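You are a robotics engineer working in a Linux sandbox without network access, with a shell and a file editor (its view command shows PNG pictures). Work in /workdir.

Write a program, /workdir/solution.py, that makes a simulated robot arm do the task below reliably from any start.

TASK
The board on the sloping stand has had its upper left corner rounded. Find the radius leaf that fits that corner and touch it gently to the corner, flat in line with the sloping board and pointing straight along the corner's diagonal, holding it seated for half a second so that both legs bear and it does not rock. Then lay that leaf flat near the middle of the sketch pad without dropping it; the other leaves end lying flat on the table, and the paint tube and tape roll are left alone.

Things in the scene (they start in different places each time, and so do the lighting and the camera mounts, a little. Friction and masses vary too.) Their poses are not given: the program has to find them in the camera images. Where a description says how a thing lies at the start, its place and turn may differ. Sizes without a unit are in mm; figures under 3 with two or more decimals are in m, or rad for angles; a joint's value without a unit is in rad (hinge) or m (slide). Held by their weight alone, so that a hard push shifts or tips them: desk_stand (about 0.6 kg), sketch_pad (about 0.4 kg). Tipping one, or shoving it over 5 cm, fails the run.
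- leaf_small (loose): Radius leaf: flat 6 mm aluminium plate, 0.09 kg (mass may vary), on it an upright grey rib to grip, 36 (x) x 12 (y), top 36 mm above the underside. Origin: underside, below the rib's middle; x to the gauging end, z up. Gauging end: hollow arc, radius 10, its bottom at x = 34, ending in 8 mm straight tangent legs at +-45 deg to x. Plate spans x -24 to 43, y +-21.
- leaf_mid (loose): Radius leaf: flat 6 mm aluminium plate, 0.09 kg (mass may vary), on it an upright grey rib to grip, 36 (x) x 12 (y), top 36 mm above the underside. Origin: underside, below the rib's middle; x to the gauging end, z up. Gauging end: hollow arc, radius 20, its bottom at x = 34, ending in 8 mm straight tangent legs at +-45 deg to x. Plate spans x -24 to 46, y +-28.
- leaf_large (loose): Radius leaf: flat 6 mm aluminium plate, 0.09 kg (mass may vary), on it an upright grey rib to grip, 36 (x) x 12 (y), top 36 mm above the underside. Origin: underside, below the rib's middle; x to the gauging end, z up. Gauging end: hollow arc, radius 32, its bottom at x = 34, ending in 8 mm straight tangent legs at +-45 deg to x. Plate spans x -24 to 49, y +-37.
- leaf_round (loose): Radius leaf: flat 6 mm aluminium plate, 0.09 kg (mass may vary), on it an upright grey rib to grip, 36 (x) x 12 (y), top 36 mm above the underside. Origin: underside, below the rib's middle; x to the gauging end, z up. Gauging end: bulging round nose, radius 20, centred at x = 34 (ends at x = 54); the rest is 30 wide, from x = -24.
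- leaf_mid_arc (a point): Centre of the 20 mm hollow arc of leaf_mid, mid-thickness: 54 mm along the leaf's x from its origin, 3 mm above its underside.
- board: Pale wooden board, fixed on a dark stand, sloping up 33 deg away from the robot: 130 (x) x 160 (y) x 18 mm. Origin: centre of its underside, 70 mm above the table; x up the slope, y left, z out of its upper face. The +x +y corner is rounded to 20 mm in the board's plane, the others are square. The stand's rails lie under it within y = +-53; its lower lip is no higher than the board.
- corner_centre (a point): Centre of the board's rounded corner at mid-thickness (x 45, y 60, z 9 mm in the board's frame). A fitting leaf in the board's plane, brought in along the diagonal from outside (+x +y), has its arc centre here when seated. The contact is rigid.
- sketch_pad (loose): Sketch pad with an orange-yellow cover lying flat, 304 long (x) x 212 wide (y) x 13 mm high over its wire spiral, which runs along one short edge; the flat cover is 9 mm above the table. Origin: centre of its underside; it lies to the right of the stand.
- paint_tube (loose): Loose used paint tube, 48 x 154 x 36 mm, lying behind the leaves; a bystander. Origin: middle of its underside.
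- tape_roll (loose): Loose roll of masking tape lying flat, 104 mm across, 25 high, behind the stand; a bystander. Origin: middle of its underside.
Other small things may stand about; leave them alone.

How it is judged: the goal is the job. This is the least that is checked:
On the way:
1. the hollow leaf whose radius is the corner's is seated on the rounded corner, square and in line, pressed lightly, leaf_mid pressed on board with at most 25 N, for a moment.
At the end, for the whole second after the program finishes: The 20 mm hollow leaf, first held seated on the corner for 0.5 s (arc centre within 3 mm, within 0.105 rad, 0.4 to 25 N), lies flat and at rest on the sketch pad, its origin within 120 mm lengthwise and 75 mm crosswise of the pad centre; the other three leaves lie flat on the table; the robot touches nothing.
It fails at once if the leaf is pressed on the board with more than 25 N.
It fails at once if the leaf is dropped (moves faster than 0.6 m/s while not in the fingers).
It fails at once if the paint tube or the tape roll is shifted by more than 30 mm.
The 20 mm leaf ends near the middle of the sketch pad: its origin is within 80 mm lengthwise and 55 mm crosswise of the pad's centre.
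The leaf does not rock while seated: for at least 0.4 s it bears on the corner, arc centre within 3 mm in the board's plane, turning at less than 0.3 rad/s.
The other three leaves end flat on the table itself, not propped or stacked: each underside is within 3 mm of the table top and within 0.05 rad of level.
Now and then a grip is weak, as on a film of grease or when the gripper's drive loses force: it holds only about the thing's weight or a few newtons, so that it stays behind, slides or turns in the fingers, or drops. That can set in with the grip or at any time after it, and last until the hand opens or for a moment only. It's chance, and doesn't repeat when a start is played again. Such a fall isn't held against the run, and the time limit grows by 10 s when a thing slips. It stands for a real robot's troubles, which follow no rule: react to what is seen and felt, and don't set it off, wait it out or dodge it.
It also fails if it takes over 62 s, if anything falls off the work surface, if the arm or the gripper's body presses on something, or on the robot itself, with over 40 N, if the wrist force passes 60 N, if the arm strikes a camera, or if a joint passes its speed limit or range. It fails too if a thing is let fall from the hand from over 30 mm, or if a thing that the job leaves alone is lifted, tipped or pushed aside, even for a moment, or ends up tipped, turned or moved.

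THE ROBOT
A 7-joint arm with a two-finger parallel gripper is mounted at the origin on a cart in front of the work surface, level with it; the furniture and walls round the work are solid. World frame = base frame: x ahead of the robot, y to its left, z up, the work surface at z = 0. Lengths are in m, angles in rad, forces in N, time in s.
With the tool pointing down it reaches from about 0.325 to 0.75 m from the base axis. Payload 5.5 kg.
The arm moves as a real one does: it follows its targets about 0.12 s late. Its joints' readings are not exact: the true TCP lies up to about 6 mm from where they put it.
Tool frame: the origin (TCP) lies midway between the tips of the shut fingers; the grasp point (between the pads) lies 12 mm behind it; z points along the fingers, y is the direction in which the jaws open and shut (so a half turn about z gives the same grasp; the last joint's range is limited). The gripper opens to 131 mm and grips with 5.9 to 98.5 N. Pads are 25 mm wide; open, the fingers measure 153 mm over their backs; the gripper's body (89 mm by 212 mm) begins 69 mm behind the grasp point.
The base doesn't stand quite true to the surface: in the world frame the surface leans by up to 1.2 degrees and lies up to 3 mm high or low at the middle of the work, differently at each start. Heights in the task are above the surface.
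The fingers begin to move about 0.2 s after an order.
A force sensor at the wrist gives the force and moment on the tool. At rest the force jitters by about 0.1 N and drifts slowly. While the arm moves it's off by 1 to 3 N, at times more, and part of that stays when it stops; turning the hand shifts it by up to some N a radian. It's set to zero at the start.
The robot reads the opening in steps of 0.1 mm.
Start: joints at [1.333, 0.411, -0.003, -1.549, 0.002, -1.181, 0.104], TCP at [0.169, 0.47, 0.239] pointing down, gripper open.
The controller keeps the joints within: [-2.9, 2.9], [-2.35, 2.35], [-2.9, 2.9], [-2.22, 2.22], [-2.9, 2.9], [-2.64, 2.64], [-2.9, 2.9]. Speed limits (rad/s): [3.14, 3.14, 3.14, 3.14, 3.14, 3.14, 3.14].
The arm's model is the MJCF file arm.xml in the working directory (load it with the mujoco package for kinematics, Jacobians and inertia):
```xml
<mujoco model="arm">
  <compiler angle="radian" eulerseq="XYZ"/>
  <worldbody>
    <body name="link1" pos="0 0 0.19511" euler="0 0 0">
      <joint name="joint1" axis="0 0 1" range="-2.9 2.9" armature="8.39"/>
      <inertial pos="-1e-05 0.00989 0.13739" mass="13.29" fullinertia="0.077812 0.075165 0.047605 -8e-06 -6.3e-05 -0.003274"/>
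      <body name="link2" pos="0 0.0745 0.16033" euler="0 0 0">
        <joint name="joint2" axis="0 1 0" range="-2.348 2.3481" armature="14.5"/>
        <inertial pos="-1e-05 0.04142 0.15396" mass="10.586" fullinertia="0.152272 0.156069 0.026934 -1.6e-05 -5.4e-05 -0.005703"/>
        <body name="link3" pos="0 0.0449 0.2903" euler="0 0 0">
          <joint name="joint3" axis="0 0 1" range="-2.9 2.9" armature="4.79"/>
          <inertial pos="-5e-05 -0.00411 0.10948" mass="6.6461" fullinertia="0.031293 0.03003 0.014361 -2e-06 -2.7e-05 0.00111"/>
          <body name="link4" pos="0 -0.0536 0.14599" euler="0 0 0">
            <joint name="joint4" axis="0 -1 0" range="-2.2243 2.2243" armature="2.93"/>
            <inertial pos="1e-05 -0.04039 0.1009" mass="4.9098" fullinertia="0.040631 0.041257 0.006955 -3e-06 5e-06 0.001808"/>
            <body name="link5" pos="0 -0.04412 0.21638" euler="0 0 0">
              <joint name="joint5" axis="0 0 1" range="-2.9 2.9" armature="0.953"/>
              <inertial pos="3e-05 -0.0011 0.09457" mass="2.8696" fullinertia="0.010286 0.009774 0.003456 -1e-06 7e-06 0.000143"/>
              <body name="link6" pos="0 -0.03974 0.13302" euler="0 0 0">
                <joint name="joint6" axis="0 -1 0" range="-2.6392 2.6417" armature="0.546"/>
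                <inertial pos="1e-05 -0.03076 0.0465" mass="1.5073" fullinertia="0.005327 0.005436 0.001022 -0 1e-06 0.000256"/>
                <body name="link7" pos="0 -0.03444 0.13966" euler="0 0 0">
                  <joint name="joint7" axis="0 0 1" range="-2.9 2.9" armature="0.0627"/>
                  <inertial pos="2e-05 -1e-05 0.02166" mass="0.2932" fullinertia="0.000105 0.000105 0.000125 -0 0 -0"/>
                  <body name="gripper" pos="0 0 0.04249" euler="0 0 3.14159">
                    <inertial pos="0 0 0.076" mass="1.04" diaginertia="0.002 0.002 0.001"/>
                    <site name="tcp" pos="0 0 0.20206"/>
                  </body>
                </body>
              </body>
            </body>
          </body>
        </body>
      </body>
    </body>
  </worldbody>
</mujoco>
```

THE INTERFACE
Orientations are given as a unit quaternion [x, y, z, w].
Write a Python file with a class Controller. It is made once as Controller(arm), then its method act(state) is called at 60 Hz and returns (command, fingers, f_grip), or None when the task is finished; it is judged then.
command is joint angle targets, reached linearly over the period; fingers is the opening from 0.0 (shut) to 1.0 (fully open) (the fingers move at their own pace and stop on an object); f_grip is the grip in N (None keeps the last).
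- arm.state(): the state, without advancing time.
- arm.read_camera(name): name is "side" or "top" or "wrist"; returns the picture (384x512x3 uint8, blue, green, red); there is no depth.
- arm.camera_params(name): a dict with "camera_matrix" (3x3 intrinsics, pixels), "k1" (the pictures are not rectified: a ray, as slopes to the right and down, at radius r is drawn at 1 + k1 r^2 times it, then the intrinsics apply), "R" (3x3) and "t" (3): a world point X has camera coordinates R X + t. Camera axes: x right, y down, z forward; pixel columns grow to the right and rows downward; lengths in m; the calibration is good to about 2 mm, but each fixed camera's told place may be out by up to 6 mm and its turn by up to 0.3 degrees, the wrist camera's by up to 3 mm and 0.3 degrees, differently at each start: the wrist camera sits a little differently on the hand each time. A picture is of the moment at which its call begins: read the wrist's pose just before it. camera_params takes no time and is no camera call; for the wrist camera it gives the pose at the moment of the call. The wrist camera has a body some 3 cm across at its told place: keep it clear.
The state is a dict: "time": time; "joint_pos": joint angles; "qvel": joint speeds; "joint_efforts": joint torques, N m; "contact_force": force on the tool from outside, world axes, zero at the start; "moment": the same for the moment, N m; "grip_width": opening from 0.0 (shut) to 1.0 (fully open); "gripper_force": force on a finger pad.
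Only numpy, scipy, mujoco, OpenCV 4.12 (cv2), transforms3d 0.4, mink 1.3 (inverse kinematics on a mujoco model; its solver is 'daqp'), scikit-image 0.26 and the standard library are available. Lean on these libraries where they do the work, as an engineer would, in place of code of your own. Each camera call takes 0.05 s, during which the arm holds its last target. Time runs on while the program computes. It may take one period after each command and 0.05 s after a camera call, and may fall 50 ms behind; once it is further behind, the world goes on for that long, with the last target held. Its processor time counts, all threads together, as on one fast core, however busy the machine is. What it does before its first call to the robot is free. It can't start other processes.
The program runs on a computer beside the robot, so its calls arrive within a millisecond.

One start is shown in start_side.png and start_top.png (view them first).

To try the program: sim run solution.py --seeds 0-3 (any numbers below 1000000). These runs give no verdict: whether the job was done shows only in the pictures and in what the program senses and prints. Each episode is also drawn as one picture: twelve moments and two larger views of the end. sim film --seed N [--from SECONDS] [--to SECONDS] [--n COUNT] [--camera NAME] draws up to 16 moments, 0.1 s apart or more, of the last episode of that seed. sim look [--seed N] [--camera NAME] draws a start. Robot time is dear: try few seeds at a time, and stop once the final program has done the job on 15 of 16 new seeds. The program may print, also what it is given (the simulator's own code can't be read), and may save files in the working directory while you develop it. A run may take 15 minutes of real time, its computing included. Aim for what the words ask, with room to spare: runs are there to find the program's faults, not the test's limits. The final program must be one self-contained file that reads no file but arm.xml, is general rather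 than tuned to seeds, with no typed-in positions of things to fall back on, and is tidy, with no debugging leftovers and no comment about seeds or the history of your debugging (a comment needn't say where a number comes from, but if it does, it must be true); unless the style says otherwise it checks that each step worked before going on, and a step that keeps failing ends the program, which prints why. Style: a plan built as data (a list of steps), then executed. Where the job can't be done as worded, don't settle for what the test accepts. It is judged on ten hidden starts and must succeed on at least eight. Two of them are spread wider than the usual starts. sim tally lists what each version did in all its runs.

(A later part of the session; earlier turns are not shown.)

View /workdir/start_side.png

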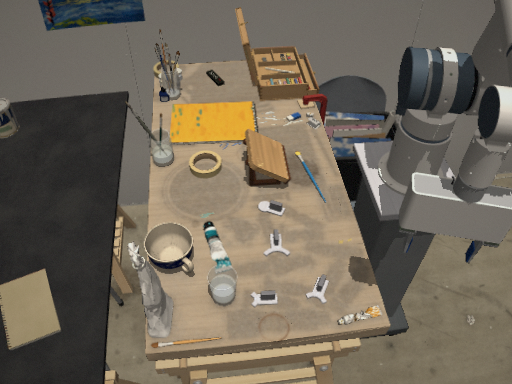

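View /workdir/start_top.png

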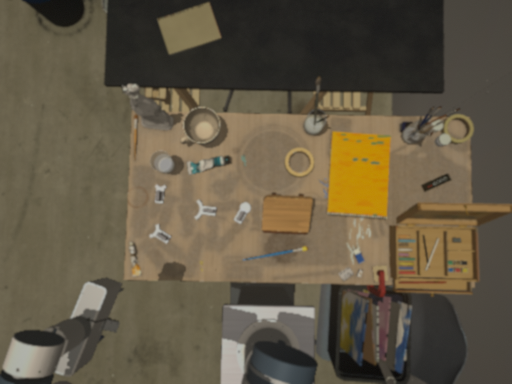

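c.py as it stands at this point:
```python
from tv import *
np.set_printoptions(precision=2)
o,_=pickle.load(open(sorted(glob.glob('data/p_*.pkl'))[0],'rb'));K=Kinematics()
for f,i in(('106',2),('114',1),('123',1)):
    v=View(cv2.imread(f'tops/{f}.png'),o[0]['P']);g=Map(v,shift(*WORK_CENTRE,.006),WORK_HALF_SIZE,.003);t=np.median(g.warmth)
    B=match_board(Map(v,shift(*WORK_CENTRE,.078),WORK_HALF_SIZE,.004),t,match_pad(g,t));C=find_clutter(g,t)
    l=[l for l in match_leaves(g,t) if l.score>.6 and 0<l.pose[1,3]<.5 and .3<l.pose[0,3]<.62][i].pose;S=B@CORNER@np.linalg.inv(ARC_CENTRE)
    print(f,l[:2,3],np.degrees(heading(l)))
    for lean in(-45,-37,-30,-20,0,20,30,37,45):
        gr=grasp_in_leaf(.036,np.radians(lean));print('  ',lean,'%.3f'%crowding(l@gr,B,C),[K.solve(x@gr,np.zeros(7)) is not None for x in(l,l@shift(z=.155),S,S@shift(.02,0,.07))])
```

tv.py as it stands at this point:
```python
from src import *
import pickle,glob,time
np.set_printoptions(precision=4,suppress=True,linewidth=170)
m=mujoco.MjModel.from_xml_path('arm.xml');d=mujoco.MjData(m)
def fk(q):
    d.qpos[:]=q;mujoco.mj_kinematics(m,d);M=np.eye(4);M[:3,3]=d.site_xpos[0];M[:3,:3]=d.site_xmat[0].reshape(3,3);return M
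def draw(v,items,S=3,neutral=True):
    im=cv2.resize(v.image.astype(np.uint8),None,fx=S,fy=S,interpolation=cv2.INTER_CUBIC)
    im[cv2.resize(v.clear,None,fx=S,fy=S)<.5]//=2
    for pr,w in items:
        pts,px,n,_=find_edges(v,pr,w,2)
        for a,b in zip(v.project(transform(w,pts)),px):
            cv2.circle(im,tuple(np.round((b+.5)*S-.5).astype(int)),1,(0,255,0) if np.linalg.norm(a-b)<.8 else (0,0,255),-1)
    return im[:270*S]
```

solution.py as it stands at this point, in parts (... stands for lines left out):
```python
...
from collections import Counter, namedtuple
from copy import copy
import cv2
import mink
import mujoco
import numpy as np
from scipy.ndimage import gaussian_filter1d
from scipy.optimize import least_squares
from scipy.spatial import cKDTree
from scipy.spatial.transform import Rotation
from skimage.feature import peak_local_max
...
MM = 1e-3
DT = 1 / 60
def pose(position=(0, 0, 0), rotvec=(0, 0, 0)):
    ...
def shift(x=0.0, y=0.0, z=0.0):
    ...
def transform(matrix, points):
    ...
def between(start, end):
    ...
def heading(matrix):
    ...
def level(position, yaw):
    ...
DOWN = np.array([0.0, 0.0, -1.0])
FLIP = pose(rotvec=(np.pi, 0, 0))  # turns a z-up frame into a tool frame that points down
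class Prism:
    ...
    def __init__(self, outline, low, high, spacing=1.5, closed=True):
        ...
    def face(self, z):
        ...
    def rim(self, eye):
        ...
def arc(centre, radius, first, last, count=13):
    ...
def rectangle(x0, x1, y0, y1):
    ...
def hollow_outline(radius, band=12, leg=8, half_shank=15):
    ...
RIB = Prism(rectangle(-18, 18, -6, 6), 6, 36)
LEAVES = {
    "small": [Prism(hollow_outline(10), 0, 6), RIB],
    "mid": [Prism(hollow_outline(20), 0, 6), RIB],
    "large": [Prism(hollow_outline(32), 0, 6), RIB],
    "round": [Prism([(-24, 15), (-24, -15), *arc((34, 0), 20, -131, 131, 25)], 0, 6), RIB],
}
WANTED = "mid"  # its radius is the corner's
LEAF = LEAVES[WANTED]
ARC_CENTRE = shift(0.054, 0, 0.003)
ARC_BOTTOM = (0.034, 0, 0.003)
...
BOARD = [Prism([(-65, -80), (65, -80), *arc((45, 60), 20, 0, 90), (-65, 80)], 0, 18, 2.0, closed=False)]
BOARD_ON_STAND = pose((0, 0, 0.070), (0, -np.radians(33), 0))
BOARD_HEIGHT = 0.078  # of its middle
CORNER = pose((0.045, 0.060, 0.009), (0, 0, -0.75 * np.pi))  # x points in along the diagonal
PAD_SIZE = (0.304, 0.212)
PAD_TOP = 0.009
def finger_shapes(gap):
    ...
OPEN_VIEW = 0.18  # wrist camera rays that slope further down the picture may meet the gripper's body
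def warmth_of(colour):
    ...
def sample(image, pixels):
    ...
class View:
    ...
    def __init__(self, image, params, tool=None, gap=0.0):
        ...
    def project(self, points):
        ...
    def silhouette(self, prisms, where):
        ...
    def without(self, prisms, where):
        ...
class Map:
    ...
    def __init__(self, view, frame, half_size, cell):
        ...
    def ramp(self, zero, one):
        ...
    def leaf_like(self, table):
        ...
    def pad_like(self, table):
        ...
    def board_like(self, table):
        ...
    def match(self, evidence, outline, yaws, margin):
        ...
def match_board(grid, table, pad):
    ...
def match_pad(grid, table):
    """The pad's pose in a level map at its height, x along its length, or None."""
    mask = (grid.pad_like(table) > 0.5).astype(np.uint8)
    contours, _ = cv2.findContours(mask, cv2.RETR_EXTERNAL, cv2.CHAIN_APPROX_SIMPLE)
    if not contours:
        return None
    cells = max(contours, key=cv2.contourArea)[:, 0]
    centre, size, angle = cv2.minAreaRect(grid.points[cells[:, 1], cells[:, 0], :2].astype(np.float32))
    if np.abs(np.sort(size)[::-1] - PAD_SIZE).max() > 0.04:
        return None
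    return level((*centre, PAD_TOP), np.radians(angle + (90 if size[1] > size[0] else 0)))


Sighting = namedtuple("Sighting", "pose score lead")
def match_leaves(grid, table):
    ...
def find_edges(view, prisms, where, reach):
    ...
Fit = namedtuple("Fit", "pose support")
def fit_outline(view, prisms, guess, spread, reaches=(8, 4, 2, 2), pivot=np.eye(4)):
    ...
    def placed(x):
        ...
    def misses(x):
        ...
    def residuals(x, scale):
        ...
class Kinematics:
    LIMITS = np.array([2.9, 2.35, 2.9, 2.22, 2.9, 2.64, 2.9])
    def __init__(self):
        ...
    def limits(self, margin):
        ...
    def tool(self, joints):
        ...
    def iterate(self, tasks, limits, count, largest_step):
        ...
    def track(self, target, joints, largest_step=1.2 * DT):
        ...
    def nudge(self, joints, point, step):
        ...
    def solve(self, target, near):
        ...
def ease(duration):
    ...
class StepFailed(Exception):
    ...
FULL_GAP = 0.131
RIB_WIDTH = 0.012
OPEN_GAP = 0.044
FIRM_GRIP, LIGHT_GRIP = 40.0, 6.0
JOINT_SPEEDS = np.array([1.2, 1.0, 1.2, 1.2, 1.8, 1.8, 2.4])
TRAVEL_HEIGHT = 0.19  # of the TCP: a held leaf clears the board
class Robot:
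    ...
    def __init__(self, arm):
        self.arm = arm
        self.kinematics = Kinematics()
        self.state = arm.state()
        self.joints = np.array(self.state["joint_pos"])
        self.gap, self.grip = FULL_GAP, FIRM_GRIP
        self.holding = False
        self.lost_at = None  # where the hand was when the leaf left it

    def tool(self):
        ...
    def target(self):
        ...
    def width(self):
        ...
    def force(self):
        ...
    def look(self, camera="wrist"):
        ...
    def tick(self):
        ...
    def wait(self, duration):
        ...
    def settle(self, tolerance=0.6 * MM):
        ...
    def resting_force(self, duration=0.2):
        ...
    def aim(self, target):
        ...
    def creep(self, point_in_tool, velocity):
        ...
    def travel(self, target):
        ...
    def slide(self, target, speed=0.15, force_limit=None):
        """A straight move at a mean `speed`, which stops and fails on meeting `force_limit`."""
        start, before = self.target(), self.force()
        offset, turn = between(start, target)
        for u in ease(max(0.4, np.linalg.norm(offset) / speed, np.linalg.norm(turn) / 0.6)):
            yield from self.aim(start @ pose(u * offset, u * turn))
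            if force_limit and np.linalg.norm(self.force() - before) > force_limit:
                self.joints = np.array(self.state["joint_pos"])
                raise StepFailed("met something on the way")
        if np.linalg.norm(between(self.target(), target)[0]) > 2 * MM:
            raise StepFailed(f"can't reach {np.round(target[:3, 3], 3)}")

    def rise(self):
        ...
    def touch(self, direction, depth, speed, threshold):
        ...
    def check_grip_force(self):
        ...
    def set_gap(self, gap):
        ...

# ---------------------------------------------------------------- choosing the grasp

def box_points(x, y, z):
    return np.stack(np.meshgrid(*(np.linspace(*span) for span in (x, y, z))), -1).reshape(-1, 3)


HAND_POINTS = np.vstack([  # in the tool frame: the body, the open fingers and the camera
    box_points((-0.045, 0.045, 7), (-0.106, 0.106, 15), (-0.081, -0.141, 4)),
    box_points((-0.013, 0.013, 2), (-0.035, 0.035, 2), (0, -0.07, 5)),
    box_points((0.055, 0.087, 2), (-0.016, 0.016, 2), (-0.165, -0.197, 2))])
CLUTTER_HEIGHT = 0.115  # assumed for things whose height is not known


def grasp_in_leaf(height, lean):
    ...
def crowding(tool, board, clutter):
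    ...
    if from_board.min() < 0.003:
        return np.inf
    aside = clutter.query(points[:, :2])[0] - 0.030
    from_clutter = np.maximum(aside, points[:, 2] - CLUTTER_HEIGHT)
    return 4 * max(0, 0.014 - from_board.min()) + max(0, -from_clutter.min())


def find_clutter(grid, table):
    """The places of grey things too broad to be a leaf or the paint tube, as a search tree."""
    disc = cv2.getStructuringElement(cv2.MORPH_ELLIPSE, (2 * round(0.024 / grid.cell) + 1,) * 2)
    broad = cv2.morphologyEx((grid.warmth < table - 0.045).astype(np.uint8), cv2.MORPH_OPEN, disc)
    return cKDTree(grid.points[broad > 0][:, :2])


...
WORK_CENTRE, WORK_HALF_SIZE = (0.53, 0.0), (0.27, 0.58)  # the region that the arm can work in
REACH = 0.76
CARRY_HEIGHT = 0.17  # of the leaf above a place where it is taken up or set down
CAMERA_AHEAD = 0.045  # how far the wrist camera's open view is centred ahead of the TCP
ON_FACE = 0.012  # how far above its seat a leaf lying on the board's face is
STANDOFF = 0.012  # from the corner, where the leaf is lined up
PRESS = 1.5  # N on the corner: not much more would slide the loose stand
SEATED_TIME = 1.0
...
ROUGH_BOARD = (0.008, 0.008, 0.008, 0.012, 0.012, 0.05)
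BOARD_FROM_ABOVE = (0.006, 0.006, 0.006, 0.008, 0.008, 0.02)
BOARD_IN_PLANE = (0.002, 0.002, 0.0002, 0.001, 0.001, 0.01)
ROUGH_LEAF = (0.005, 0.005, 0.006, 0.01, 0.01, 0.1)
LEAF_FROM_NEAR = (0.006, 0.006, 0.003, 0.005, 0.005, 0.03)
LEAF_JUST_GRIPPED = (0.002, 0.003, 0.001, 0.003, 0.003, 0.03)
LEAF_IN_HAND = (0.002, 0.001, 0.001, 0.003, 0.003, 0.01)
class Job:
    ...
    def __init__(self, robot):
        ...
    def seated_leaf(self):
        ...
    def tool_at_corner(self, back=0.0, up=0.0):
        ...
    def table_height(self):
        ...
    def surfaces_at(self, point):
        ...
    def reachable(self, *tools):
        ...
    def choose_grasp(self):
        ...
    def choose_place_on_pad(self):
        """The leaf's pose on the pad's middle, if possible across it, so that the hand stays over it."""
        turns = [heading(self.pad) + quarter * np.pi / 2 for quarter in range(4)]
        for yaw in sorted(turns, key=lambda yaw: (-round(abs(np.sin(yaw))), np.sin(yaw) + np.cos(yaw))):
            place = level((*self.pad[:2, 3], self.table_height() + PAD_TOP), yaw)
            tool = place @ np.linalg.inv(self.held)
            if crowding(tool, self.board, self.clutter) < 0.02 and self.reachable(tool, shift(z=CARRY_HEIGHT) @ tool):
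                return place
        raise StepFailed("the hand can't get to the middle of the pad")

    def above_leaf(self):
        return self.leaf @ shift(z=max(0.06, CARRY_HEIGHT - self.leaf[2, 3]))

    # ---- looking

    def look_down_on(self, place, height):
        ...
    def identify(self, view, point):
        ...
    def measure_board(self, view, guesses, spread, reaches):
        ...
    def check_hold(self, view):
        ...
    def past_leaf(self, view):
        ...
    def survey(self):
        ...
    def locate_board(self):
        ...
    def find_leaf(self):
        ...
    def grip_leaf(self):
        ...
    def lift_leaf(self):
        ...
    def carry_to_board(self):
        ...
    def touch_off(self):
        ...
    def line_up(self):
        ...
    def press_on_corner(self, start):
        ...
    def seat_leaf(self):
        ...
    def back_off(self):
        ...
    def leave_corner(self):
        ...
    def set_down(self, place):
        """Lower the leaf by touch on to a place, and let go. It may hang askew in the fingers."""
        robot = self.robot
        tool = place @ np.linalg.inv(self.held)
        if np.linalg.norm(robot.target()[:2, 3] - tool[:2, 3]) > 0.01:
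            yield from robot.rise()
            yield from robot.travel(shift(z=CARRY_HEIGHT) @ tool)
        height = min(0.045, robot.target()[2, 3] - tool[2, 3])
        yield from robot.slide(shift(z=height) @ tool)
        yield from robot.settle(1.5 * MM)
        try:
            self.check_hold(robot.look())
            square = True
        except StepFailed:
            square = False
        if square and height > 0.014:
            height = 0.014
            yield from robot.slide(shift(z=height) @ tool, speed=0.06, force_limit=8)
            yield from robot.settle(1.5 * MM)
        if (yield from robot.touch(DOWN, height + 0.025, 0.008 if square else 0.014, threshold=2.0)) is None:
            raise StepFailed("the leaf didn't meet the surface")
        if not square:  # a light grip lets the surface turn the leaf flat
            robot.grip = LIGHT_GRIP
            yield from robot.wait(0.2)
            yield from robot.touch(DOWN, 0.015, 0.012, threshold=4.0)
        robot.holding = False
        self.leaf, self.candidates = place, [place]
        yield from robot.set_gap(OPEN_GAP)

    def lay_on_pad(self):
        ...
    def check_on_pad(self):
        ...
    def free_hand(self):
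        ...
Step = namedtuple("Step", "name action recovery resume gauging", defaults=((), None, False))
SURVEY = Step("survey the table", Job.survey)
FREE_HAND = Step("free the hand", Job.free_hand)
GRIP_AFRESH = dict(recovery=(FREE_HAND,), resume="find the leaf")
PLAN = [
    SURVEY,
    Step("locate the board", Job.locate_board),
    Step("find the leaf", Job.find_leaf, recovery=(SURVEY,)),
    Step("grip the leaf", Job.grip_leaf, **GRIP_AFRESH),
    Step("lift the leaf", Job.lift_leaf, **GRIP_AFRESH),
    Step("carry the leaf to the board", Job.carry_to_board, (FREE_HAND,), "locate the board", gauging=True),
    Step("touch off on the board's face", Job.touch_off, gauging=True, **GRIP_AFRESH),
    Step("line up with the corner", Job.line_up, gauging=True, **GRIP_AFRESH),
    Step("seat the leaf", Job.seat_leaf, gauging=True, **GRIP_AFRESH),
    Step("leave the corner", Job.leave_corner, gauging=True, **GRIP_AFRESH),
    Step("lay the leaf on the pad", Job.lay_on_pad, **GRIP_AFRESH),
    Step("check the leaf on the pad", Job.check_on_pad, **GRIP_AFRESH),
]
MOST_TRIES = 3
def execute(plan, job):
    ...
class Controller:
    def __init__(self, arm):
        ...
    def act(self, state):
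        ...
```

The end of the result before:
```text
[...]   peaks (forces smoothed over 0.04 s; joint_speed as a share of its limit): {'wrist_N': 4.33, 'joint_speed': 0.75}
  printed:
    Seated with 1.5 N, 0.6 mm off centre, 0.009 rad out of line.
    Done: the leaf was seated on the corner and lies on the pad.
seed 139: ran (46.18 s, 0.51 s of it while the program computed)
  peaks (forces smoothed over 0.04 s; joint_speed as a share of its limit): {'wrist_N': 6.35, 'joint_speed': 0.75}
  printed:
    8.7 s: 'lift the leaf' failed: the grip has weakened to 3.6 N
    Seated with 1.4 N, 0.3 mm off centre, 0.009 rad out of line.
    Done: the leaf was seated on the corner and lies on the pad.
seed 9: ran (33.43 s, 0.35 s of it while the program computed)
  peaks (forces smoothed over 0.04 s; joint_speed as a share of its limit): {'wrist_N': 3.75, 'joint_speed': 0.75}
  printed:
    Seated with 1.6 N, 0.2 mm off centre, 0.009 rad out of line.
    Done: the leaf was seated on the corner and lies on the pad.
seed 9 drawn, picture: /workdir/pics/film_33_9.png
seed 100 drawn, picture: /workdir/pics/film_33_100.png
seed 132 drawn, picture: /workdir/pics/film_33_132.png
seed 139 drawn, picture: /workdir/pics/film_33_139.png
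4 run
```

```bash
cd /workdir; sim film --seed 132 --from 26 --to 31 --n 6 --camera side; sim film --seed 132 --from 26 --to 31 --n 6 --camera top
```

View /workdir/pics/film_33_132.png

```text
picture: /workdir/pics/part_1_132.png
picture: /workdir/pics/part_2_132.png
```

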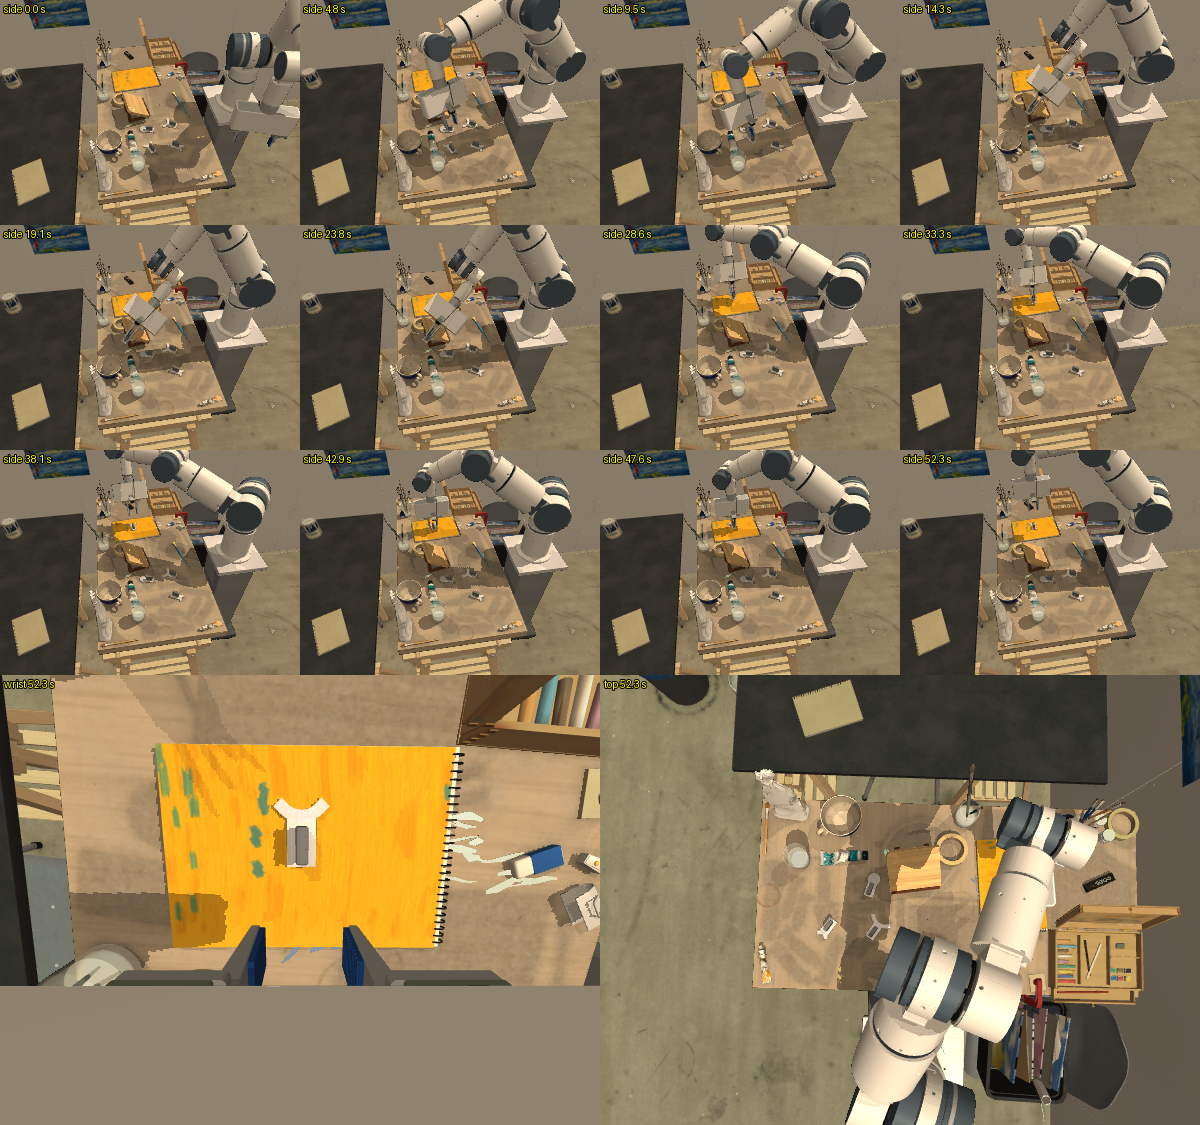

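View /workdir/pics/part_2_132.png

```bash
cd /workdir; cat > dbg.py <<'E'

np.set_printoptions(precision=1,suppress=True,linewidth=170)
def wrap(name,after):
    f=getattr(Job,name)
    def g(self,*a):
        r=yield from f(self,*a); after(self,*a); return r
    return g
def sb(j): print('  board',j.board[:3,3]*1e3,'up',(j.board@np.linalg.inv(BOARD_ON_STAND))[:2,2]*1e3,'leaf',None if j.leaf is None else j.leaf[:3,3]*1e3,'lean',None if j.held is None else np.degrees(np.arcsin(j.held[0,2])))
_t=Robot.touch
def touch(self,*a,**k):
    s=self.tool()[2,3];r=yield from _t(self,*a,**k);print('  touch after mm',None if r is None else round((s-r[2,3])*1e3,1),'tcp z',self.tool()[2,3]*1e3);return r
Robot.touch=touch
PLAN[:]=[s._replace(action=wrap(s.action.__name__,sb)) if s.action.__name__ in('locate_board','carry_to_board','touch_off') else s for s in PLAN]
E
cat solution.py dbg.py > dev.py; sim run dev.py --seeds 132
```

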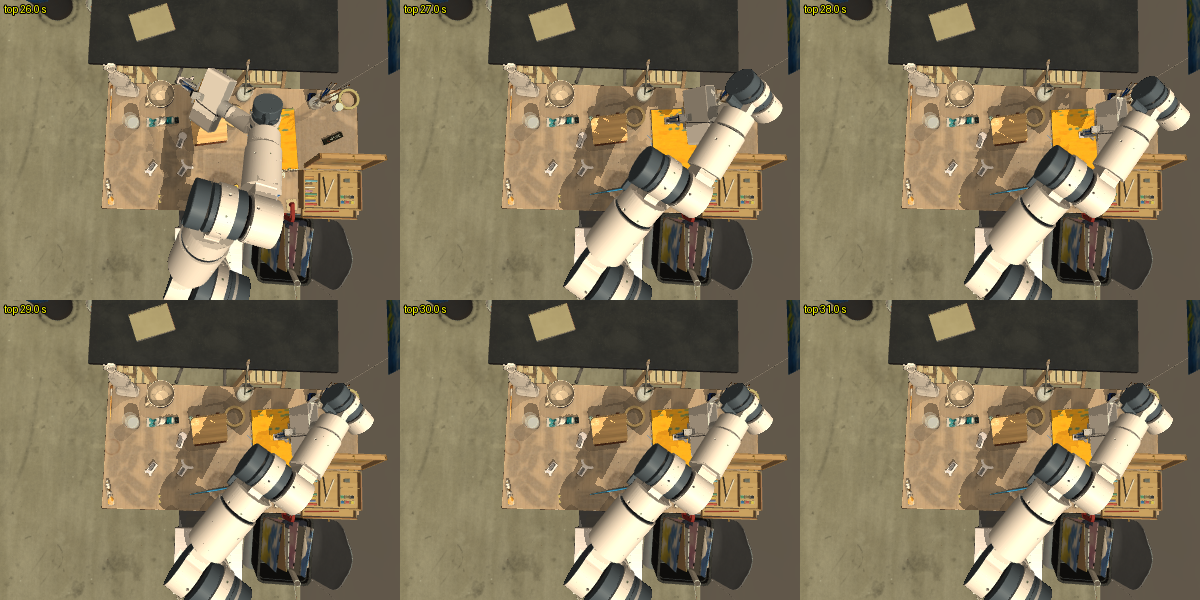

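```text
seed 132: stopped at 31.25 s: the arm or the gripper's body pressed on something with over 40 N (gripper body/arm wrist3 on paint_box_c0) (31.25 s, 0.23 s of it while the program computed)
  peaks (forces smoothed over 0.04 s; joint_speed as a share of its limit): {'wrist_N': 40.61, 'joint_speed': 0.74}
  printed:
      board [614.   20.8  74.8] up [-7.6 -9.8] leaf None lean None
      board [611.   19.6  74.3] up [-2.8 -3.5] leaf [555.1 280.9   4.1] lean -25.012010360865514
      touch after mm 7.6 tcp z 153.57038235503583
      board [611.3  19.6  73.9] up [-2.8 -3.5] leaf [555.1 280.9   4.1] lean -25.012010360865514
    Seated with 1.7 N, 0.1 mm off centre, 0.007 rad out of line.
    29.5 s: 'lay the leaf on the pad' failed: met something on the way
    31.2 s: 'free the hand' failed: met something on the way
seed 132 drawn, picture: /workdir/pics/film_34_132.png
1 run
```

```bash
cd /workdir; python - <<'E'
s=open('solution.py').read()
def rep(a,b):
    global s
    assert s.count(a)==1,(s.count(a),a); s=s.replace(a,b)
rep('''x along its length, or None."""''','''x along its length and away from the robot, or None."""''')
rep("    return level((*centre, PAD_TOP), np.radians(angle + (90 if size[1] > size[0] else 0)))","    lengthwise = angle + (90 if size[1] > size[0] else 0)\n    return level((*centre, PAD_TOP), np.radians((lengthwise + 90) % 180 - 90))")
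rep("the body, the open fingers and the camera\n","the body, the wrist, the open fingers and the camera\n")
rep("    box_points((-0.013, 0.013, 2)","    box_points((-0.05, 0.05, 3), (-0.05, 0.05, 3), (-0.17, -0.29, 4)),\n    box_points((-0.013, 0.013, 2)")
rep("def find_clutter(",'''def overhang(tool, pad):
    """How far the hand reaches out from over the pad, where tall things may stand, short of a margin.

    The left side doesn't count: what stands there is the board, which `crowding` takes care of.
    """
    x, y, _ = transform(np.linalg.inv(pad) @ tool, HAND_POINTS).T
    return max(0, np.abs(x).max() - PAD_SIZE[0] / 2 + 0.02, -y.min() - PAD_SIZE[1] / 2 + 0.02)


def find_clutter(''')
a=s.index('''        """The leaf's pose on the pad's middle''');b=s.index("    def above_leaf")
s=s[:a]+'''        """The leaf's pose on the pad's middle, turned so as to leave the hand the most room."""
        robot, options = self.robot, []
        for yaw in heading(self.pad) + np.radians(np.arange(0, 360, 30)):
            place = level((*self.pad[:2, 3], self.table_height() + PAD_TOP), yaw)
            tool = place @ np.linalg.inv(self.held)
            turn = np.linalg.norm(between(robot.target(), tool)[1])
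            cost = crowding(tool, self.board, self.clutter) + overhang(tool, self.pad) + 0.004 * turn
            options.append((cost, place, tool))
        for cost, place, tool in sorted(options, key=lambda option: option[0]):
            if np.isfinite(cost) and self.reachable(tool, shift(z=CARRY_HEIGHT) @ tool):
                return place
        raise StepFailed("the hand can't get to the middle of the pad")

'''+s[b:]
rep("which stops and fails on meeting","which goes back and fails on meeting")
rep('''                self.joints = np.array(self.state["joint_pos"])
                raise''','''                self.joints = np.array(self.state["joint_pos"])
                yield from self.slide(start)
                raise''')
rep("        yield from robot.slide(shift(z=height) @ tool)\n","        yield from robot.slide(shift(z=height) @ tool, force_limit=12)\n")
open('solution.py','w').write(s)
E
cat > c.py <<'E'
from solution import *
class A:
    def state(s): return dict(joint_pos=[1.333,0.411,-0.003,-1.549,0.002,-1.181,0.104],grip_width=.1,contact_force=np.zeros(3),time=0)
for py,by,bx in((-.30,0,.6),(-.30,-.11,.5),(-.19,.01,.5),(-.19,.01,.6)):
  for lean in(-30,-15,0,15,35):
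    r=Robot(A());j=Job(r);j.pad=level((.56,py,.009),0);j.board=level((bx,by,0),0)@BOARD_ON_STAND;j.clutter=cKDTree([[.76,-.14]]);j.held=np.linalg.inv(grasp_in_leaf(.03,np.radians(lean)))
    q=r.kinematics.solve(j.tool_at_corner(.016,.03),r.joints)
    if q is None: continue
    r.joints=q;p=j.choose_place_on_pad();t=p@np.linalg.inv(j.held);P=transform(t,HAND_POINTS)
    print(py,by,lean,'yaw %.0f crowd %.3f over %.3f ymin %.3f xrange %.2f %.2f'%(np.degrees(heading(p)),crowding(t,j.board,j.clutter),overhang(t,j.pad),P[:,1].min(),P[:,0].min(),P[:,0].max()))
E
python c.py; sim run solution.py --seeds 132
```

```text
-0.3 0 -30 yaw 90 crowd 0.000 over 0.000 ymin -0.314 xrange 0.45 0.67
-0.3 0 -15 yaw 120 crowd 0.000 over 0.000 ymin -0.373 xrange 0.43 0.66
-0.3 0 0 yaw -90 crowd 0.000 over 0.004 ymin -0.390 xrange 0.45 0.67
-0.3 0 15 yaw -120 crowd 0.000 over 0.000 ymin -0.378 xrange 0.45 0.69
-0.3 0 35 yaw -90 crowd 0.000 over 0.000 ymin -0.321 xrange 0.45 0.67
-0.3 -0.11 -30 yaw 90 crowd 0.026 over 0.000 ymin -0.314 xrange 0.45 0.67
-0.3 -0.11 -15 yaw 120 crowd 0.000 over 0.000 ymin -0.373 xrange 0.43 0.66
-0.3 -0.11 0 yaw -90 crowd 0.000 over 0.004 ymin -0.390 xrange 0.45 0.67
-0.3 -0.11 15 yaw -90 crowd 0.000 over 0.000 ymin -0.347 xrange 0.45 0.67
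-0.3 -0.11 35 yaw 30 crowd 0.000 over 0.064 ymin -0.446 xrange 0.36 0.61
-0.19 0.01 -15 yaw 120 crowd 0.000 over 0.000 ymin -0.263 xrange 0.43 0.66
-0.19 0.01 0 yaw -90 crowd 0.000 over 0.004 ymin -0.280 xrange 0.45 0.67
-0.19 0.01 15 yaw -120 crowd 0.000 over 0.000 ymin -0.268 xrange 0.45 0.69
-0.19 0.01 35 yaw -90 crowd 0.007 over 0.000 ymin -0.211 xrange 0.45 0.67
-0.19 0.01 -30 yaw 90 crowd 0.000 over 0.000 ymin -0.204 xrange 0.45 0.67
-0.19 0.01 -15 yaw 90 crowd 0.000 over 0.000 ymin -0.213 xrange 0.45 0.67
-0.19 0.01 0 yaw -90 crowd 0.000 over 0.004 ymin -0.280 xrange 0.45 0.67
-0.19 0.01 15 yaw -120 crowd 0.000 over 0.000 ymin -0.268 xrange 0.45 0.69
-0.19 0.01 35 yaw -90 crowd 0.005 over 0.000 ymin -0.211 xrange 0.45 0.67
seed 132: ran (34.43 s, 0.42 s of it while the program computed)
  peaks (forces smoothed over 0.04 s; joint_speed as a share of its limit): {'wrist_N': 3.32, 'joint_speed': 0.74}
  printed:
    Seated with 1.6 N, 0.1 mm off centre, 0.007 rad out of line.
    Done: the leaf was seated on the corner and lies on the pad.
seed 132 drawn, picture: /workdir/pics/film_35_132.png
1 run
```

```bash
cd /workdir; sim run solution.py --seeds 2000-2007 | grep -v drawn
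```

```text
seed 2000: ran (55.38 s, 1.24 s of it while the program computed)
  peaks (forces smoothed over 0.04 s; joint_speed as a share of its limit): {'wrist_N': 3.46, 'joint_speed': 0.77}
  printed:
    Seated with 1.3 N, 0.2 mm off centre, 0.011 rad out of line.
    33.4 s: 'check the leaf on the pad' failed: the leaf isn't lying flat near the middle of the pad
    34.4 s: 'find the leaf' failed: the leaf that fits isn't to be seen lying flat
    43.8 s: 'find the leaf' failed: the leaf that fits isn't to be seen lying flat
    53.8 s: 'find the leaf' failed: the leaf that fits isn't to be seen lying flat
    Stopping: 'find the leaf' has failed 3 times.
seed 2001: ran (34.53 s, 0.43 s of it while the program computed)
  peaks (forces smoothed over 0.04 s; joint_speed as a share of its limit): {'wrist_N': 3.67, 'joint_speed': 0.76}
  printed:
    Seated with 1.8 N, 0.2 mm off centre, 0.007 rad out of line.
    Done: the leaf was seated on the corner and lies on the pad.
seed 2002: ran (35.87 s, 0.35 s of it while the program computed)
  peaks (forces smoothed over 0.04 s; joint_speed as a share of its limit): {'wrist_N': 4.87, 'joint_speed': 0.77}
  printed:
    Seated with 1.7 N, 0.3 mm off centre, 0.007 rad out of line.
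    Done: the leaf was seated on the corner and lies on the pad.
seed 2003: ran (35.21 s, 0.39 s of it while the program computed)
  peaks (forces smoothed over 0.04 s; joint_speed as a share of its limit): {'wrist_N': 4.19, 'joint_speed': 0.76}
  printed:
    Seated with 2.1 N, 0.4 mm off centre, 0.006 rad out of line.
    Done: the leaf was seated on the corner and lies on the pad.
seed 2004: ran (35.96 s, 0.38 s of it while the program computed)
  peaks (forces smoothed over 0.04 s; joint_speed as a share of its limit): {'wrist_N': 5.0, 'joint_speed': 0.76}
  printed:
    Seated with 1.1 N, 0.2 mm off centre, 0.014 rad out of line.
    Done: the leaf was seated on the corner and lies on the pad.
seed 2005: ran (34.05 s, 0.4 s of it while the program computed)
  peaks (forces smoothed over 0.04 s; joint_speed as a share of its limit): {'wrist_N': 5.95, 'joint_speed': 0.76}
  printed:
    Seated with 2.1 N, 0.5 mm off centre, 0.009 rad out of line.
    Done: the leaf was seated on the corner and lies on the pad.
seed 2006: ran (33.03 s, 0.4 s of it while the program computed)
  peaks (forces smoothed over 0.04 s; joint_speed as a share of its limit): {'wrist_N': 4.27, 'joint_speed': 0.75}
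  printed:
    Seated with 1.3 N, 0.8 mm off centre, 0.009 rad out of line.
    Done: the leaf was seated on the corner and lies on the pad.
seed 2007: ran (49.96 s, 0.54 s of it while the program computed)
  peaks (forces smoothed over 0.04 s; joint_speed as a share of its limit): {'wrist_N': 4.78, 'joint_speed': 0.75}
  printed:
    12.5 s: 'touch off on the board's face' failed: the grip has weakened to 15.1 N
    Seated with 2.5 N, 0.4 mm off centre, 0.006 rad out of line.
    Done: the leaf was seated on the corner and lies on the pad.
8 run
```

```bash
cd /workdir; cp $(ls -t pics/film_*_2000.png | head -1) m0.png; cp $(sim film --seed 2000 --from 30 --to 34 --n 6 --camera wrist | awk '{print $2}') m1.png
```

View /workdir/m1.png

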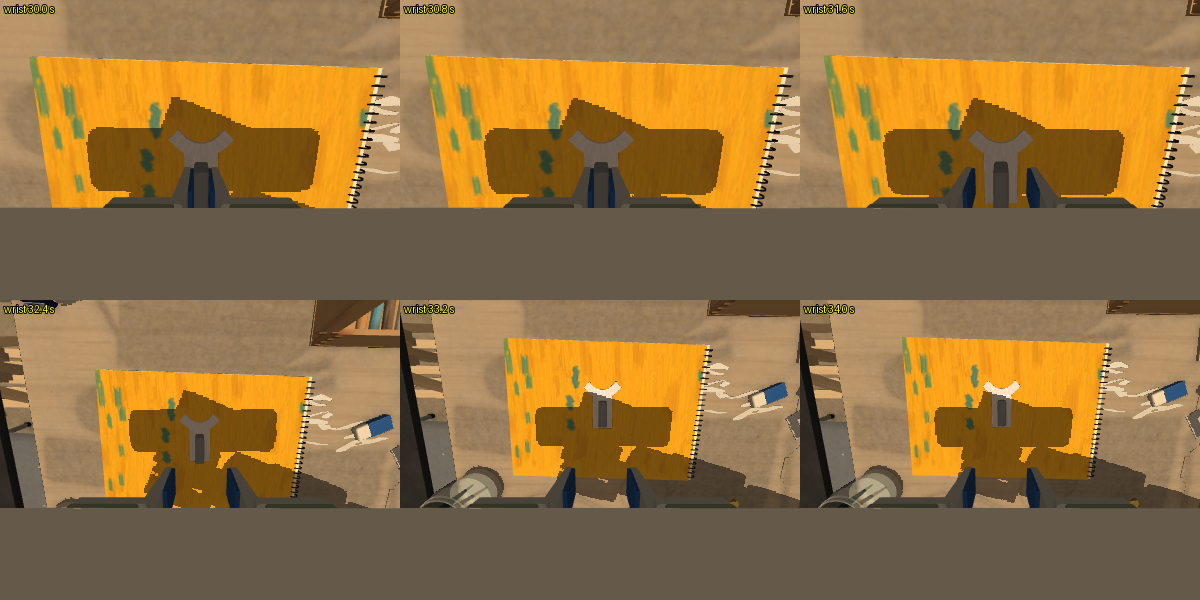

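```bash
cd /workdir; cat > dbg.py <<'E'

import pickle
_i=Job.identify
def identify(self,view,point):
    r=_i(self,view,point)
    if self.gauged:
        pickle.dump((view.image.astype(np.uint8),dict(camera_matrix=view.matrix,k1=view.k1,R=view.rotation,t=view.offset),view.tool,self.table_warmth,self.surfaces_at(point)[0]),open('data/pad.pkl','wb'));return self.leaf
    return r
Job.identify=identify
E
cat solution.py dbg.py > dev.py; sim run dev.py --seeds 2000 | grep -v drawn
sed -i 's/from src/from solution/' tv.py; cat > c.py <<'E'
from tv import *
im,P,tool,tw,S=pickle.load(open('data/pad.pkl','rb'));v=View(im,P,tool,.044)
g=Map(v,S@shift(z=.006),(.1,.1),.0015);print(tw,np.median(g.warmth))
for s in match_leaves(g,tw)[:2]:
    print(s.pose[:3,3],heading(s.pose),s.score,s.lead,{k:round(fit_outline(v,x,s.pose,ROUGH_LEAF).support,2) for k,x in LEAVES.items()})
cv2.imwrite('m0.png',np.hstack([cv2.resize(im[60:194,190:324],(670,670)),cv2.resize(cv2.cvtColor((g.leaf_like(tw)*255).astype(np.uint8),8),(670,670))]))
E
python c.py
```

View /workdir/m0.png

```text
seed 2000: ran (59.78 s, 0.46 s of it while the program computed)
  peaks (forces smoothed over 0.04 s; joint_speed as a share of its limit): {'wrist_N': 10.66, 'joint_speed': 0.77}
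  printed:
    13.6 s: 'carry the leaf to the board' failed: the leaf has moved in the fingers
    Seated with 1.5 N, 0.2 mm off centre, 0.011 rad out of line.
    Done: the leaf was seated on the corner and lies on the pad.
1 run
0.20164722 0.7786824
```

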